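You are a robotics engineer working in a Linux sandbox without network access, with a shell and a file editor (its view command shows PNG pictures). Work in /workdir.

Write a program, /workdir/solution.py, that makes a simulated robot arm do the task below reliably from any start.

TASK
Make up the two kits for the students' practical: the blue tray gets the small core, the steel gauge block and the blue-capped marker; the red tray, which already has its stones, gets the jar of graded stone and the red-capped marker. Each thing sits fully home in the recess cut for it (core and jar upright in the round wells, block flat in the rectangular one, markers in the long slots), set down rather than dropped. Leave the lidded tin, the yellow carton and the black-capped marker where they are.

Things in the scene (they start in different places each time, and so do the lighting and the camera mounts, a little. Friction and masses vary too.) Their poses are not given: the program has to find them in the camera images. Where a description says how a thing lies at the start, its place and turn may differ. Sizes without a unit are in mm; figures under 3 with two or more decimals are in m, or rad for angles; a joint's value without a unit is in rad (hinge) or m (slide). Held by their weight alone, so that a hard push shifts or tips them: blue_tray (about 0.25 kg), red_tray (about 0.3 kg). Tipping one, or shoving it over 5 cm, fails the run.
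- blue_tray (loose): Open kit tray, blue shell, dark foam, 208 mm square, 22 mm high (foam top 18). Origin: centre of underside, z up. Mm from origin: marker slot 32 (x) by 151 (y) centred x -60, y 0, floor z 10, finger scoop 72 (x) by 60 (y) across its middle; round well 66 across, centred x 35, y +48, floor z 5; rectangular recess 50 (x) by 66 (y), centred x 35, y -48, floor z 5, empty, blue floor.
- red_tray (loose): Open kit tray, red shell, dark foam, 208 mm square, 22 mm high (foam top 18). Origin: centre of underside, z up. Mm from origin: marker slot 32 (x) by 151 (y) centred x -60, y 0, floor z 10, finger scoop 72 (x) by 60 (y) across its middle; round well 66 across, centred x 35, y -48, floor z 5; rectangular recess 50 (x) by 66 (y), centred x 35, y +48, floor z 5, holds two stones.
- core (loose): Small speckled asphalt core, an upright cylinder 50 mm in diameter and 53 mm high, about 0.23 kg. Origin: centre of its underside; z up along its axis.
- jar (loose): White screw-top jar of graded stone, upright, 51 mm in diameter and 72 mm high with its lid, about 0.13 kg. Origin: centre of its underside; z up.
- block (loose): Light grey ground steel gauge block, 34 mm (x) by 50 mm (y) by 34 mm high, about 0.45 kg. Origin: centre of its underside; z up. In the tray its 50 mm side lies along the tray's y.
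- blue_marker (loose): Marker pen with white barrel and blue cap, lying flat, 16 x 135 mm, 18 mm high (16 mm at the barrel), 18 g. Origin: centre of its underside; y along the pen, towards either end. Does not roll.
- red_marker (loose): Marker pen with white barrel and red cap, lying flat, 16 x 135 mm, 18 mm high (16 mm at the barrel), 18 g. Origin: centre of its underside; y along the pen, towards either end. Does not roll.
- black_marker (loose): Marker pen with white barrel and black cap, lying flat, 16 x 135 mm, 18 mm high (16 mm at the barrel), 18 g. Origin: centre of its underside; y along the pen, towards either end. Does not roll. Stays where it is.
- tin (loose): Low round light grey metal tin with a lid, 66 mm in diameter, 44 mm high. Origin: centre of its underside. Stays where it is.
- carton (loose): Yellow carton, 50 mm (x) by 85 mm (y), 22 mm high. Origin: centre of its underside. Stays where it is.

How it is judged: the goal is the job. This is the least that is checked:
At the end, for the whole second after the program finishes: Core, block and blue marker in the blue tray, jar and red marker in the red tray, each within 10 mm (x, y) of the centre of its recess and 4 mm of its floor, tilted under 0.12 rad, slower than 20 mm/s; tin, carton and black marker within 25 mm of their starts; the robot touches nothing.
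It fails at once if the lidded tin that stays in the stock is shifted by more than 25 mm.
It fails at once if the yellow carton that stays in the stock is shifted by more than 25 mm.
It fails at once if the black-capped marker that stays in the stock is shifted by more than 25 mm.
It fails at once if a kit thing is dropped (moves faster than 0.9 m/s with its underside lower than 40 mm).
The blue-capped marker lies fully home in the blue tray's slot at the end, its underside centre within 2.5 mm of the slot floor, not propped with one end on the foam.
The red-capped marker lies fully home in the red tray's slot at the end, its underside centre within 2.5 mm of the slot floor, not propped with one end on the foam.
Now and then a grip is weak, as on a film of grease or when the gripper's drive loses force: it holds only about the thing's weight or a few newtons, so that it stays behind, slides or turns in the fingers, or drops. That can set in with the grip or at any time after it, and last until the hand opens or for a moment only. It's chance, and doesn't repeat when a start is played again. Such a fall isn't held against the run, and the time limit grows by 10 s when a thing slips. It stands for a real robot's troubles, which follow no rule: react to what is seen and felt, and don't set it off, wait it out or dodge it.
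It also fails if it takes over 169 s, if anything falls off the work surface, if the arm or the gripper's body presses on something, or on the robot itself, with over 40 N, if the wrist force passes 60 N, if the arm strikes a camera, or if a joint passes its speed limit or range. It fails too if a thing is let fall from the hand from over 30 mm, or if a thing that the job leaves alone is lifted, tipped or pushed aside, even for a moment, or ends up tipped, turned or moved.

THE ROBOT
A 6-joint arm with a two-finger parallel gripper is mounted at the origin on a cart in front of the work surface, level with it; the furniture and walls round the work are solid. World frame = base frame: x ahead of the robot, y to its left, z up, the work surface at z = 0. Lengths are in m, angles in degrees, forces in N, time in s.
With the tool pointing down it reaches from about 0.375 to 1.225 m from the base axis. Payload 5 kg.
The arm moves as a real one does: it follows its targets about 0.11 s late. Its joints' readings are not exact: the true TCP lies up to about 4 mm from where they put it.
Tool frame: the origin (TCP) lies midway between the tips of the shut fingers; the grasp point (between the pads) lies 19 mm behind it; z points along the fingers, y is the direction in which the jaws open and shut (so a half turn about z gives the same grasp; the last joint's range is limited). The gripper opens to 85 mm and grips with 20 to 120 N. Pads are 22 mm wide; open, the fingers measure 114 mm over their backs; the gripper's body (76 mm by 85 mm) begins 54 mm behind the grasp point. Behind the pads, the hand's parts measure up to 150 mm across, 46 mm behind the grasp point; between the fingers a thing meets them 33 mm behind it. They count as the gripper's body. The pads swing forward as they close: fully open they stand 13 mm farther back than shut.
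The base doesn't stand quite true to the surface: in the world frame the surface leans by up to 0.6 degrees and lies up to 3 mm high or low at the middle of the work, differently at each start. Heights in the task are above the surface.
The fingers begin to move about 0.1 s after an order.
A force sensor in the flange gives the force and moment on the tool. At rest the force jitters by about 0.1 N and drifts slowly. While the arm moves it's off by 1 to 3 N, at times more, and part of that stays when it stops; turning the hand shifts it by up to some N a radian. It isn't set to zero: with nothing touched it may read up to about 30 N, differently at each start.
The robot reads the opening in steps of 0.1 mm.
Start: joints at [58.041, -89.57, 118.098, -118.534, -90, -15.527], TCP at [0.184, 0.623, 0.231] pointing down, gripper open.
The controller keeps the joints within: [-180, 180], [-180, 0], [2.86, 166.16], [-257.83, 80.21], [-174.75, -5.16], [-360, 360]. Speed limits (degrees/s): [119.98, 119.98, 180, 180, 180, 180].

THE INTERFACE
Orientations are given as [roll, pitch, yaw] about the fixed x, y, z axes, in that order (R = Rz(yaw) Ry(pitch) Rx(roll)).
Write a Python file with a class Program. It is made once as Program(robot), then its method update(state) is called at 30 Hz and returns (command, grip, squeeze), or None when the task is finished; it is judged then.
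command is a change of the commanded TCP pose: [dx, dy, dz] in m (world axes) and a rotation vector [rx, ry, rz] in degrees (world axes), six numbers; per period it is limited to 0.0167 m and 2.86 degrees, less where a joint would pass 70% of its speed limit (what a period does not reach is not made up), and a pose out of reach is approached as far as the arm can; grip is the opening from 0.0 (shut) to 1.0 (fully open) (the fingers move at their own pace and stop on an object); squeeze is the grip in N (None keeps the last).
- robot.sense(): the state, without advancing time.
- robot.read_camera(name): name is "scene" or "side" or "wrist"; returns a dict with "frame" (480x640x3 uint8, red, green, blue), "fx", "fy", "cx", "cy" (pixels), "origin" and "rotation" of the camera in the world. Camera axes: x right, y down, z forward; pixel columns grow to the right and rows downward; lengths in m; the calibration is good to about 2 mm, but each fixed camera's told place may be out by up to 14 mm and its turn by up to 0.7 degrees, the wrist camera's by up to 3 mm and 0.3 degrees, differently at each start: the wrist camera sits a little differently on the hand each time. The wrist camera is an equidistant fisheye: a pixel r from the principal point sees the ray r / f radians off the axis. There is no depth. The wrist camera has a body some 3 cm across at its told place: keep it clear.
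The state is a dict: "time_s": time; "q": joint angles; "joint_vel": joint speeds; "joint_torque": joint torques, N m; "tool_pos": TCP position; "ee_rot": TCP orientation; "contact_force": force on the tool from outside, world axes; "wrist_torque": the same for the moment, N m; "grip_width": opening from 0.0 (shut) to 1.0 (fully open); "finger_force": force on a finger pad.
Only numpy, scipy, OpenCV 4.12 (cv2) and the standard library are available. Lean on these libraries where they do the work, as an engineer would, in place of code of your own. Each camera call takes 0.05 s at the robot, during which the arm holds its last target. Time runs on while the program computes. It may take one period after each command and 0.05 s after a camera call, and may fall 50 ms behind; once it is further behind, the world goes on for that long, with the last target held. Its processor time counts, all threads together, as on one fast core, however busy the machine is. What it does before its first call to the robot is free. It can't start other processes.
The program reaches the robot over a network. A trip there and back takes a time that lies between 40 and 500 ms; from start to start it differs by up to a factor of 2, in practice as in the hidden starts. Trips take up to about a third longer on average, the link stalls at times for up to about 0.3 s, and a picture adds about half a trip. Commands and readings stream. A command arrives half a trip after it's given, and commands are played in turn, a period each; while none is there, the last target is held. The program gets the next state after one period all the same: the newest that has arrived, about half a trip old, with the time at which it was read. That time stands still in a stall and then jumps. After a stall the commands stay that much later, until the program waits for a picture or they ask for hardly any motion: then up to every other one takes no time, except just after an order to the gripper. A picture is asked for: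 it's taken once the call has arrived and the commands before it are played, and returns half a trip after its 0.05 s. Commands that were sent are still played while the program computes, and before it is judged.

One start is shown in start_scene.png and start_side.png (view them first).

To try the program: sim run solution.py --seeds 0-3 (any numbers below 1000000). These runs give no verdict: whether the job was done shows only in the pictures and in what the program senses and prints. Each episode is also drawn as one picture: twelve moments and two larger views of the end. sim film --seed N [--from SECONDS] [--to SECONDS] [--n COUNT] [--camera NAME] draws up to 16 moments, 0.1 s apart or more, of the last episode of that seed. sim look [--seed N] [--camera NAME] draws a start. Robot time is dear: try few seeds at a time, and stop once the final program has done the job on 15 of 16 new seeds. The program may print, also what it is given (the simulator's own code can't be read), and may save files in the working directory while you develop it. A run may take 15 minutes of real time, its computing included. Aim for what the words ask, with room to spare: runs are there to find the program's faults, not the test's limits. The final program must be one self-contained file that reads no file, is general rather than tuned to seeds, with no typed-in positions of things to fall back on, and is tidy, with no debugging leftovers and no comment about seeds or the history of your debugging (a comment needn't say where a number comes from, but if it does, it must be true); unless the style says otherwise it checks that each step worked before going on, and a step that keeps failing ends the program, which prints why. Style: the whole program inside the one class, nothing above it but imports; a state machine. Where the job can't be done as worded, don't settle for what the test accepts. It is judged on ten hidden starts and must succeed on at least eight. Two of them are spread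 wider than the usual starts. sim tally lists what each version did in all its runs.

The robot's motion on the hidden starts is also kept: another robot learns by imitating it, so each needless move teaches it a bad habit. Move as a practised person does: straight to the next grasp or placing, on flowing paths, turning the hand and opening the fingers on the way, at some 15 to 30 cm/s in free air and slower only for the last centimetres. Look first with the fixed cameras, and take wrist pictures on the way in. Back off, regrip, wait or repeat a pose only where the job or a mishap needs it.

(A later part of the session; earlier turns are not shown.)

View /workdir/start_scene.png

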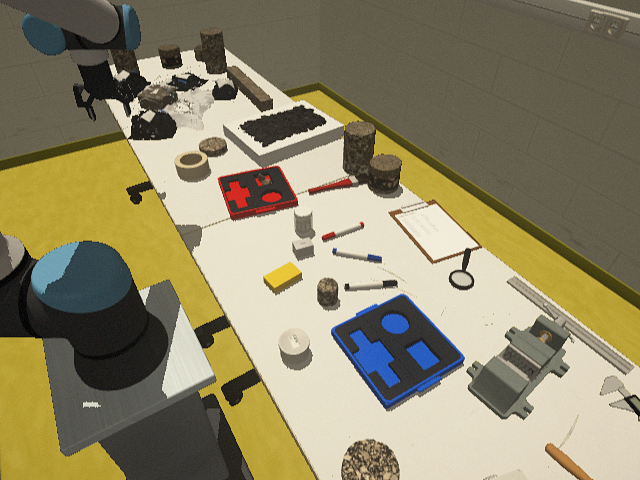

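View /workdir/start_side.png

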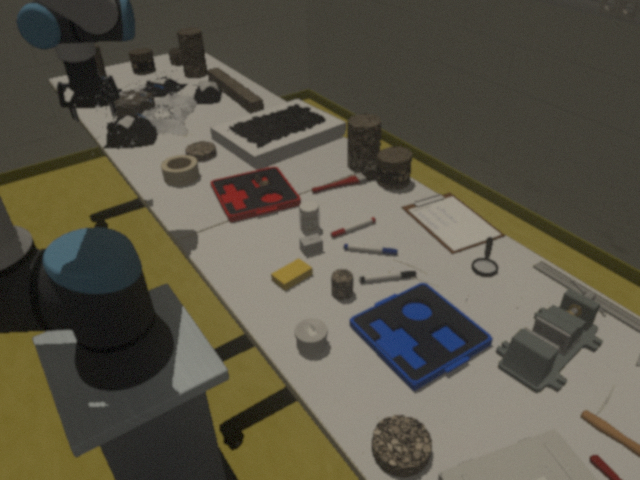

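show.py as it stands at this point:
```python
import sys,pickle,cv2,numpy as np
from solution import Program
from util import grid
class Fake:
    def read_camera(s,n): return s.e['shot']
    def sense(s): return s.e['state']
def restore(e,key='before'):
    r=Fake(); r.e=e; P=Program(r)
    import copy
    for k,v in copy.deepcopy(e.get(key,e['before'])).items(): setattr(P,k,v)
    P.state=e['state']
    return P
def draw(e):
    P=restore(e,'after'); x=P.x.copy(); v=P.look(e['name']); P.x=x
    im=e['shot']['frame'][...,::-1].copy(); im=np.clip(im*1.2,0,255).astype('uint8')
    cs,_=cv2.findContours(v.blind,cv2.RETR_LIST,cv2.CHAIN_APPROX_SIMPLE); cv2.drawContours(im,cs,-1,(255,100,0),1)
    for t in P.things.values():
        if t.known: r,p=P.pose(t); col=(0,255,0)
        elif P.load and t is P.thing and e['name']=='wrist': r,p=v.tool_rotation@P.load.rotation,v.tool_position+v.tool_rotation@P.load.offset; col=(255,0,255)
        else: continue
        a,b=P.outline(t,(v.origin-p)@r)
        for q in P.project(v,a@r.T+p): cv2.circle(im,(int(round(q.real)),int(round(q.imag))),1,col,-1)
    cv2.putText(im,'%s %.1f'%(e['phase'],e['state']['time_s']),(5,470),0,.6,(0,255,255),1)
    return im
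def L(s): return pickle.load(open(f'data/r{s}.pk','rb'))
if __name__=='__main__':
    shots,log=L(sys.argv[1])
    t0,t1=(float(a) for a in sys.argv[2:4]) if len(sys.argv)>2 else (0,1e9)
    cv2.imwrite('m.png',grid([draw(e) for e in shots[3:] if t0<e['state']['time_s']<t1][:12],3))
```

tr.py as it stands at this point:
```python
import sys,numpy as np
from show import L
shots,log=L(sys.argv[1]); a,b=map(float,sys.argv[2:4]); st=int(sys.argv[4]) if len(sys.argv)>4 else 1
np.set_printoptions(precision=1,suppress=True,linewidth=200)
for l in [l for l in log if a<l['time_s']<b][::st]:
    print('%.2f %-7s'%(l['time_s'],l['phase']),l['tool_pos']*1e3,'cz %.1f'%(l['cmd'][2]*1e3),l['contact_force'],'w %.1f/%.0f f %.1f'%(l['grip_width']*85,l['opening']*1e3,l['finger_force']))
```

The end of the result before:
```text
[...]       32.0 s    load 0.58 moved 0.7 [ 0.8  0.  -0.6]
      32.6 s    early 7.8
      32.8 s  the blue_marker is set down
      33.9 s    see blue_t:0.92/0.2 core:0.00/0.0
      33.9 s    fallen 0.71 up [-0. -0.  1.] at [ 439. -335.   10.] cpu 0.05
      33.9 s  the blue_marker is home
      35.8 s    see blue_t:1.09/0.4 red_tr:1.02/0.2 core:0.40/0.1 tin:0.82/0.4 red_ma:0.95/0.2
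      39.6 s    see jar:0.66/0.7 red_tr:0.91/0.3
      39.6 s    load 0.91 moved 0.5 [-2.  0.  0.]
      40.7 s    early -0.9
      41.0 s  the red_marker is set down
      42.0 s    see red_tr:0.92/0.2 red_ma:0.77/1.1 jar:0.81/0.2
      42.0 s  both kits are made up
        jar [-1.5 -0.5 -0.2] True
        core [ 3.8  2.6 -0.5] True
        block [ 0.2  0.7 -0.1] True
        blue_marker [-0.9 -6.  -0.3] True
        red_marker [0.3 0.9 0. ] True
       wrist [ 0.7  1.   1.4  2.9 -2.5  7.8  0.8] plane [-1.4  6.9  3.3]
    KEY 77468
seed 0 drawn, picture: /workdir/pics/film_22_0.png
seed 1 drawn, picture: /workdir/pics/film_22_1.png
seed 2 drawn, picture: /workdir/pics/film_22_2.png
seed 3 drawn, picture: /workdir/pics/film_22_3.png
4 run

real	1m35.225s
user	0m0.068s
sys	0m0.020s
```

```bash
cd /workdir; cat > sel.py <<'E'
from show import *
ims=[]
for a in sys.argv[1:]:
    s,t=a.split(':'); shots,_=L(s); ims.append(draw(min(shots,key=lambda e:abs(e['state']['time_s']-float(t)))))
cv2.imwrite('m.png',grid(ims,3))
E
mv sel.py pickpics.py; python3 pickpics.py 0:17.5 0:19.6 0:22.8 0:26.2 0:34.9 0:48.3 2:7.7 2:39.3 3:30.9
```

View /workdir/m.png

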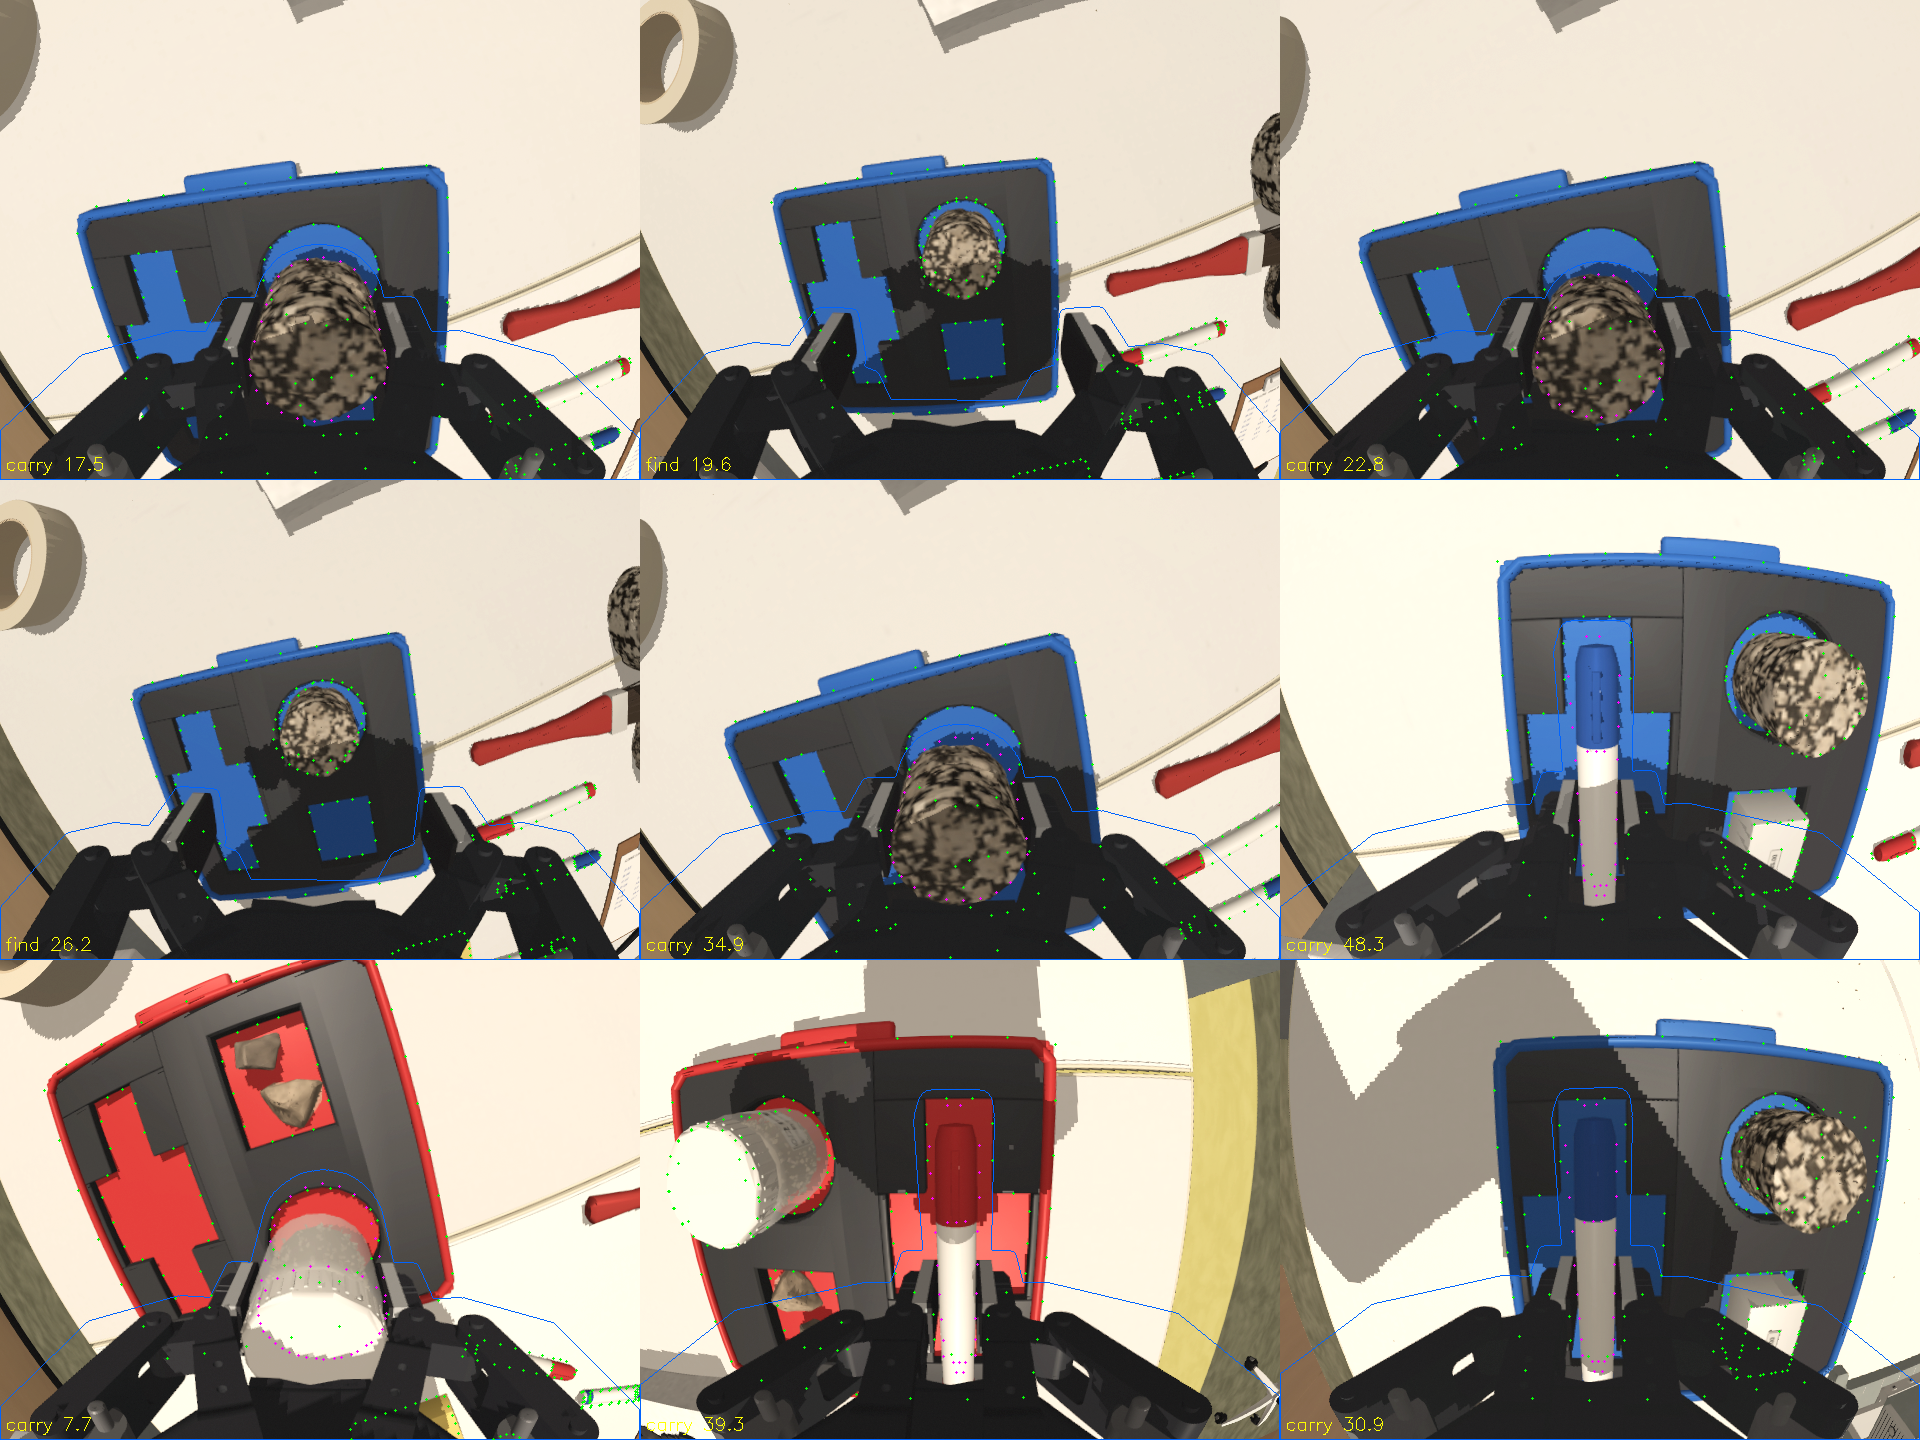

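```bash
cd /workdir; python3 tr.py 0 12 13 2; echo; python3 tr.py 2 26.7 27.6 2;echo; python3 tr.py 3 11.8 12.7 2; echo; python3 tr.py 0 17.9 18.7; cat > sp.py <<'E'
from show import *
ims=[]
for a in "0:17.5 0:19.6 3:30.9 1:11.8".split():
    s,t=a.split(':'); shots,_=L(s); e=min(shots,key=lambda e:abs(e['state']['time_s']-float(t)))
    P=restore(e); v=P.look('wrist')
    ims+=[e['shot']['frame'][...,::-1],cv2.cvtColor((v.maps['speckled']*255).astype('uint8'),8)]
cv2.imwrite('m.png',grid(ims[::2]+ims[1::2],4)[::1,::1])
E
python3 sp.py
```

View /workdir/m.png

```text
12.03 pick    [539.  -28.4  19.8] cz 19.7 [-6.4 10.6 14.6] w 49.3/0 f 21.3
12.09 carry   [539.2 -28.5  20. ] cz 20.5 [ 3.1  8.2 -4. ] w 48.8/0 f 50.5
12.16 carry   [539.2 -28.5  20. ] cz 25.3 [ 2.8  8.4 -4.5] w 48.8/0 f 50.5
12.22 carry   [539.1 -28.5  20. ] cz 35.0 [  4.8   7.7 -11.2] w 48.8/0 f 51.9
12.29 carry   [538.8 -28.3  20.4] cz 46.4 [  3.8   7.7 -15.2] w 49.3/0 f 24.2
12.36 carry   [538.5 -28.2  23.5] cz 56.1 [  4.6   7.7 -15.5] w 49.5/0 f 15.5
12.43 carry   [538.5 -28.2  30.7] cz 61.8 [  3.9   8.  -14.9] w 49.5/0 f 12.4
12.49 carry   [538.6 -28.1  40.6] cz 63.6 [  3.4   8.3 -13.1] w 49.5/0 f 8.4
12.56 carry   [539.  -27.   50.6] cz 63.6 [  4.1   7.  -12.6] w 48.9/0 f 9.8
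12.62 carry   [539.3 -22.8  58. ] cz 63.6 [  3.7   5.7 -11.4] w 41.2/0 f 0.0
12.69 carry   [539.6 -14.1  61.9] cz 63.6 [  3.6   5.3 -11.6] w 30.8/0 f 0.0
12.76 carry   [539.7  -0.7  63.3] cz 63.6 [  3.7   6.  -11.6] w 20.3/0 f 0.0
12.82 carry   [539.9  15.9  63.6] cz 63.6 [  4.1   6.3 -12.3] w 9.5/0 f 0.0
12.89 reach   [540.1  33.5  63.7] cz 63.7 [  3.6   7.3 -12.5] w 0.5/0 f 0.0
12.96 reach   [540.2  48.8  63.6] cz 66.0 [  4.4   8.8 -11.4] w 0.0/72 f 0.0

26.73 pick    [699.1  38.5   3.6] cz 3.6 [ -2.3  -4.  -10.3] w 28.4/0 f 0.0
26.80 pick    [699.1  38.5   3.6] cz 3.6 [ -2.6  -3.6 -10.3] w 18.5/0 f 0.2
26.87 carry   [699.2  38.5   3.8] cz 4.3 [-2.2 -4.1 -9.1] w 15.5/0 f 31.5
26.93 carry   [699.2  38.5   3.7] cz 8.7 [-2.5 -3.9 -8.8] w 15.5/0 f 31.5
27.00 carry   [699.2  38.5   3.8] cz 18.0 [ -2.5  -3.9 -10.4] w 15.5/0 f 31.3
27.07 carry   [699.   38.5   4.4] cz 30.2 [ -2.5  -3.3 -11.7] w 15.5/0 f 31.1
27.13 carry   [698.8  38.5   7.7] cz 42.8 [ -1.8  -3.2 -12.9] w 16.3/0 f 3.3
27.20 carry   [698.7  38.5  15. ] cz 55.2 [ -1.4  -3.3 -13.2] w 16.3/0 f 0.4
27.27 carry   [698.3  38.1  25.7] cz 66.2 [ -1.3  -1.9 -12. ] w 14.9/0 f 0.0
27.33 carry   [696.1  36.5  37.9] cz 74.0 [ -1.5  -2.3 -11.2] w 5.7/0 f 0.0
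27.40 carry   [690.4  32.5  50.2] cz 78.6 [ -1.5  -1.9 -10.1] w 0.1/0 f 0.0
27.47 carry   [680.8  26.   61.6] cz 80.1 [ -1.3  -2.8 -10.6] w 0.0/0 f 0.0
27.53 reach   [669.5  18.4  70.5] cz 80.9 [-3.3 -4.  -9.9] w 0.0/0 f 0.0

11.82 carry   [ 500.9 -145.3   16.2] cz 16.1 [ 5.1 -0.2  8.7] w 48.8/0 f 50.8
11.89 carry   [ 501.1 -145.4   16.3] cz 18.4 [2.4 0.7 6.8] w 48.8/0 f 50.5
11.96 carry   [ 501.  -145.4   16.3] cz 25.6 [2.7 0.6 6.1] w 48.8/0 f 50.5
12.03 carry   [ 500.9 -145.3   16.5] cz 36.0 [ 3.5 -0.5 -2.1] w 48.8/0 f 50.6
12.09 carry   [ 500.5 -145.    18.6] cz 46.3 [ 3.5  0.1 -3.8] w 49.3/0 f 23.6
12.16 carry   [ 500.3 -144.9   24.5] cz 53.8 [ 1.6  0.3 -2.3] w 49.3/0 f 14.4
12.22 carry   [ 500.4 -145.1   33.4] cz 57.3 [ 2.4 -0.1 -0.6] w 49.3/0 f 10.2
12.29 carry   [ 500.8 -145.9   43. ] cz 57.8 [2.6 1.  0.6] w 49.3/0 f 6.6
12.36 carry   [ 501.8 -149.1   50.8] cz 57.8 [3.5 1.2 1.1] w 44.1/0 f 0.0
12.43 carry   [ 503.7 -156.3   55.4] cz 57.8 [3.2 1.4 0.5] w 33.7/0 f 0.0
12.49 carry   [ 506.6 -167.8   57.1] cz 57.8 [3.7 1.6 0.5] w 23.2/0 f 0.0
12.56 carry   [ 510.5 -182.8   57.7] cz 57.8 [4.7 0.6 0.5] w 12.5/0 f 0.0
12.62 reach   [ 514.7 -199.    57.9] cz 57.9 [ 3.5 -1.6  0.2] w 1.9/0 f 0.0
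12.69 reach   [ 518.1 -212.4   57.9] cz 60.1 [ 3.5 -1.1  0.8] w 0.0/72 f 0.0

17.91 place   [545.2 365.6  54.8] cz 34.0 [  4.2   7.7 -13.8] w 48.7/0 f 52.5
17.94 place   [545.2 365.5  51.6] cz 32.2 [  4.1   7.8 -13.1] w 48.7/0 f 52.5
17.98 place   [545.1 365.4  48.3] cz 30.9 [  3.3   7.8 -13.4] w 48.7/0 f 52.5
18.01 place   [545.1 365.4  45.1] cz 29.9 [  4.    7.7 -14.4] w 48.7/0 f 52.5
18.04 place   [545.  365.3  42. ] cz 29.3 [  4.3   7.6 -14.1] w 48.7/0 f 52.5
18.07 place   [545.  365.3  39.1] cz 29.0 [  4.1   8.1 -14.3] w 48.7/0 f 52.5
18.11 place   [544.9 365.3  36.6] cz 28.8 [  3.9   7.5 -14.8] w 48.7/0 f 52.5
18.14 place   [544.9 365.3  34.4] cz 28.6 [  3.5   7.2 -14.4] w 48.7/0 f 52.5
18.18 place   [544.9 365.2  32.7] cz 28.4 [  4.1   7.3 -15.4] w 48.7/0 f 52.5
18.21 place   [544.9 365.2  31.3] cz 28.2 [  3.    7.2 -15.1] w 48.7/0 f 52.5
18.24 place   [545.1 365.4  30.5] cz 30.7 [-1.6  8.8  6.7] w 48.7/0 f 54.7
18.27 release [545.5 365.6  30.3] cz 30.7 [-2.5  6.5 14.7] w 48.7/65 f 55.6
18.31 release [545.9 365.7  30.2] cz 30.7 [-3.2  5.2 18.9] w 48.7/65 f 55.8
18.34 release [546.2 365.7  30.2] cz 30.7 [-4.3  4.4 22.3] w 48.7/65 f 56.2
18.38 release [546.4 365.8  30.2] cz 30.7 [-5.1  4.6 24.9] w 48.7/65 f 56.6
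18.41 release [546.3 365.8  30.4] cz 30.7 [2.1 4.1 5.5] w 48.7/65 f 55.3
18.44 release [546.2 365.6  30.7] cz 30.7 [ 5.5  5.1 -5.2] w 48.7/65 f 54.2
18.48 release [546.  365.5  30.8] cz 30.7 [ 5.6  6.7 -9. ] w 48.7/65 f 53.8
18.51 release [545.6 365.4  30.8] cz 30.7 [  3.7   7.3 -11.7] w 52.3/65 f 0.0
18.54 release [545.3 365.4  30.7] cz 30.7 [  4.1   7.3 -11.6] w 57.0/65 f 0.0
18.57 find    [545.3 365.4  30.7] cz 30.8 [  4.    7.3 -11.4] w 61.8/65 f 0.0
18.61 find    [545.2 365.4  30.7] cz 31.4 [  3.9   7.  -11.8] w 64.6/65 f 0.0
18.64 find    [545.2 365.4  30.7] cz 33.0 [  3.7   7.2 -11.7] w 64.8/65 f 0.0
18.68 find    [545.2 365.4  30.7] cz 35.9 [  4.3   7.4 -11.9] w 64.8/65 f 0.0
```

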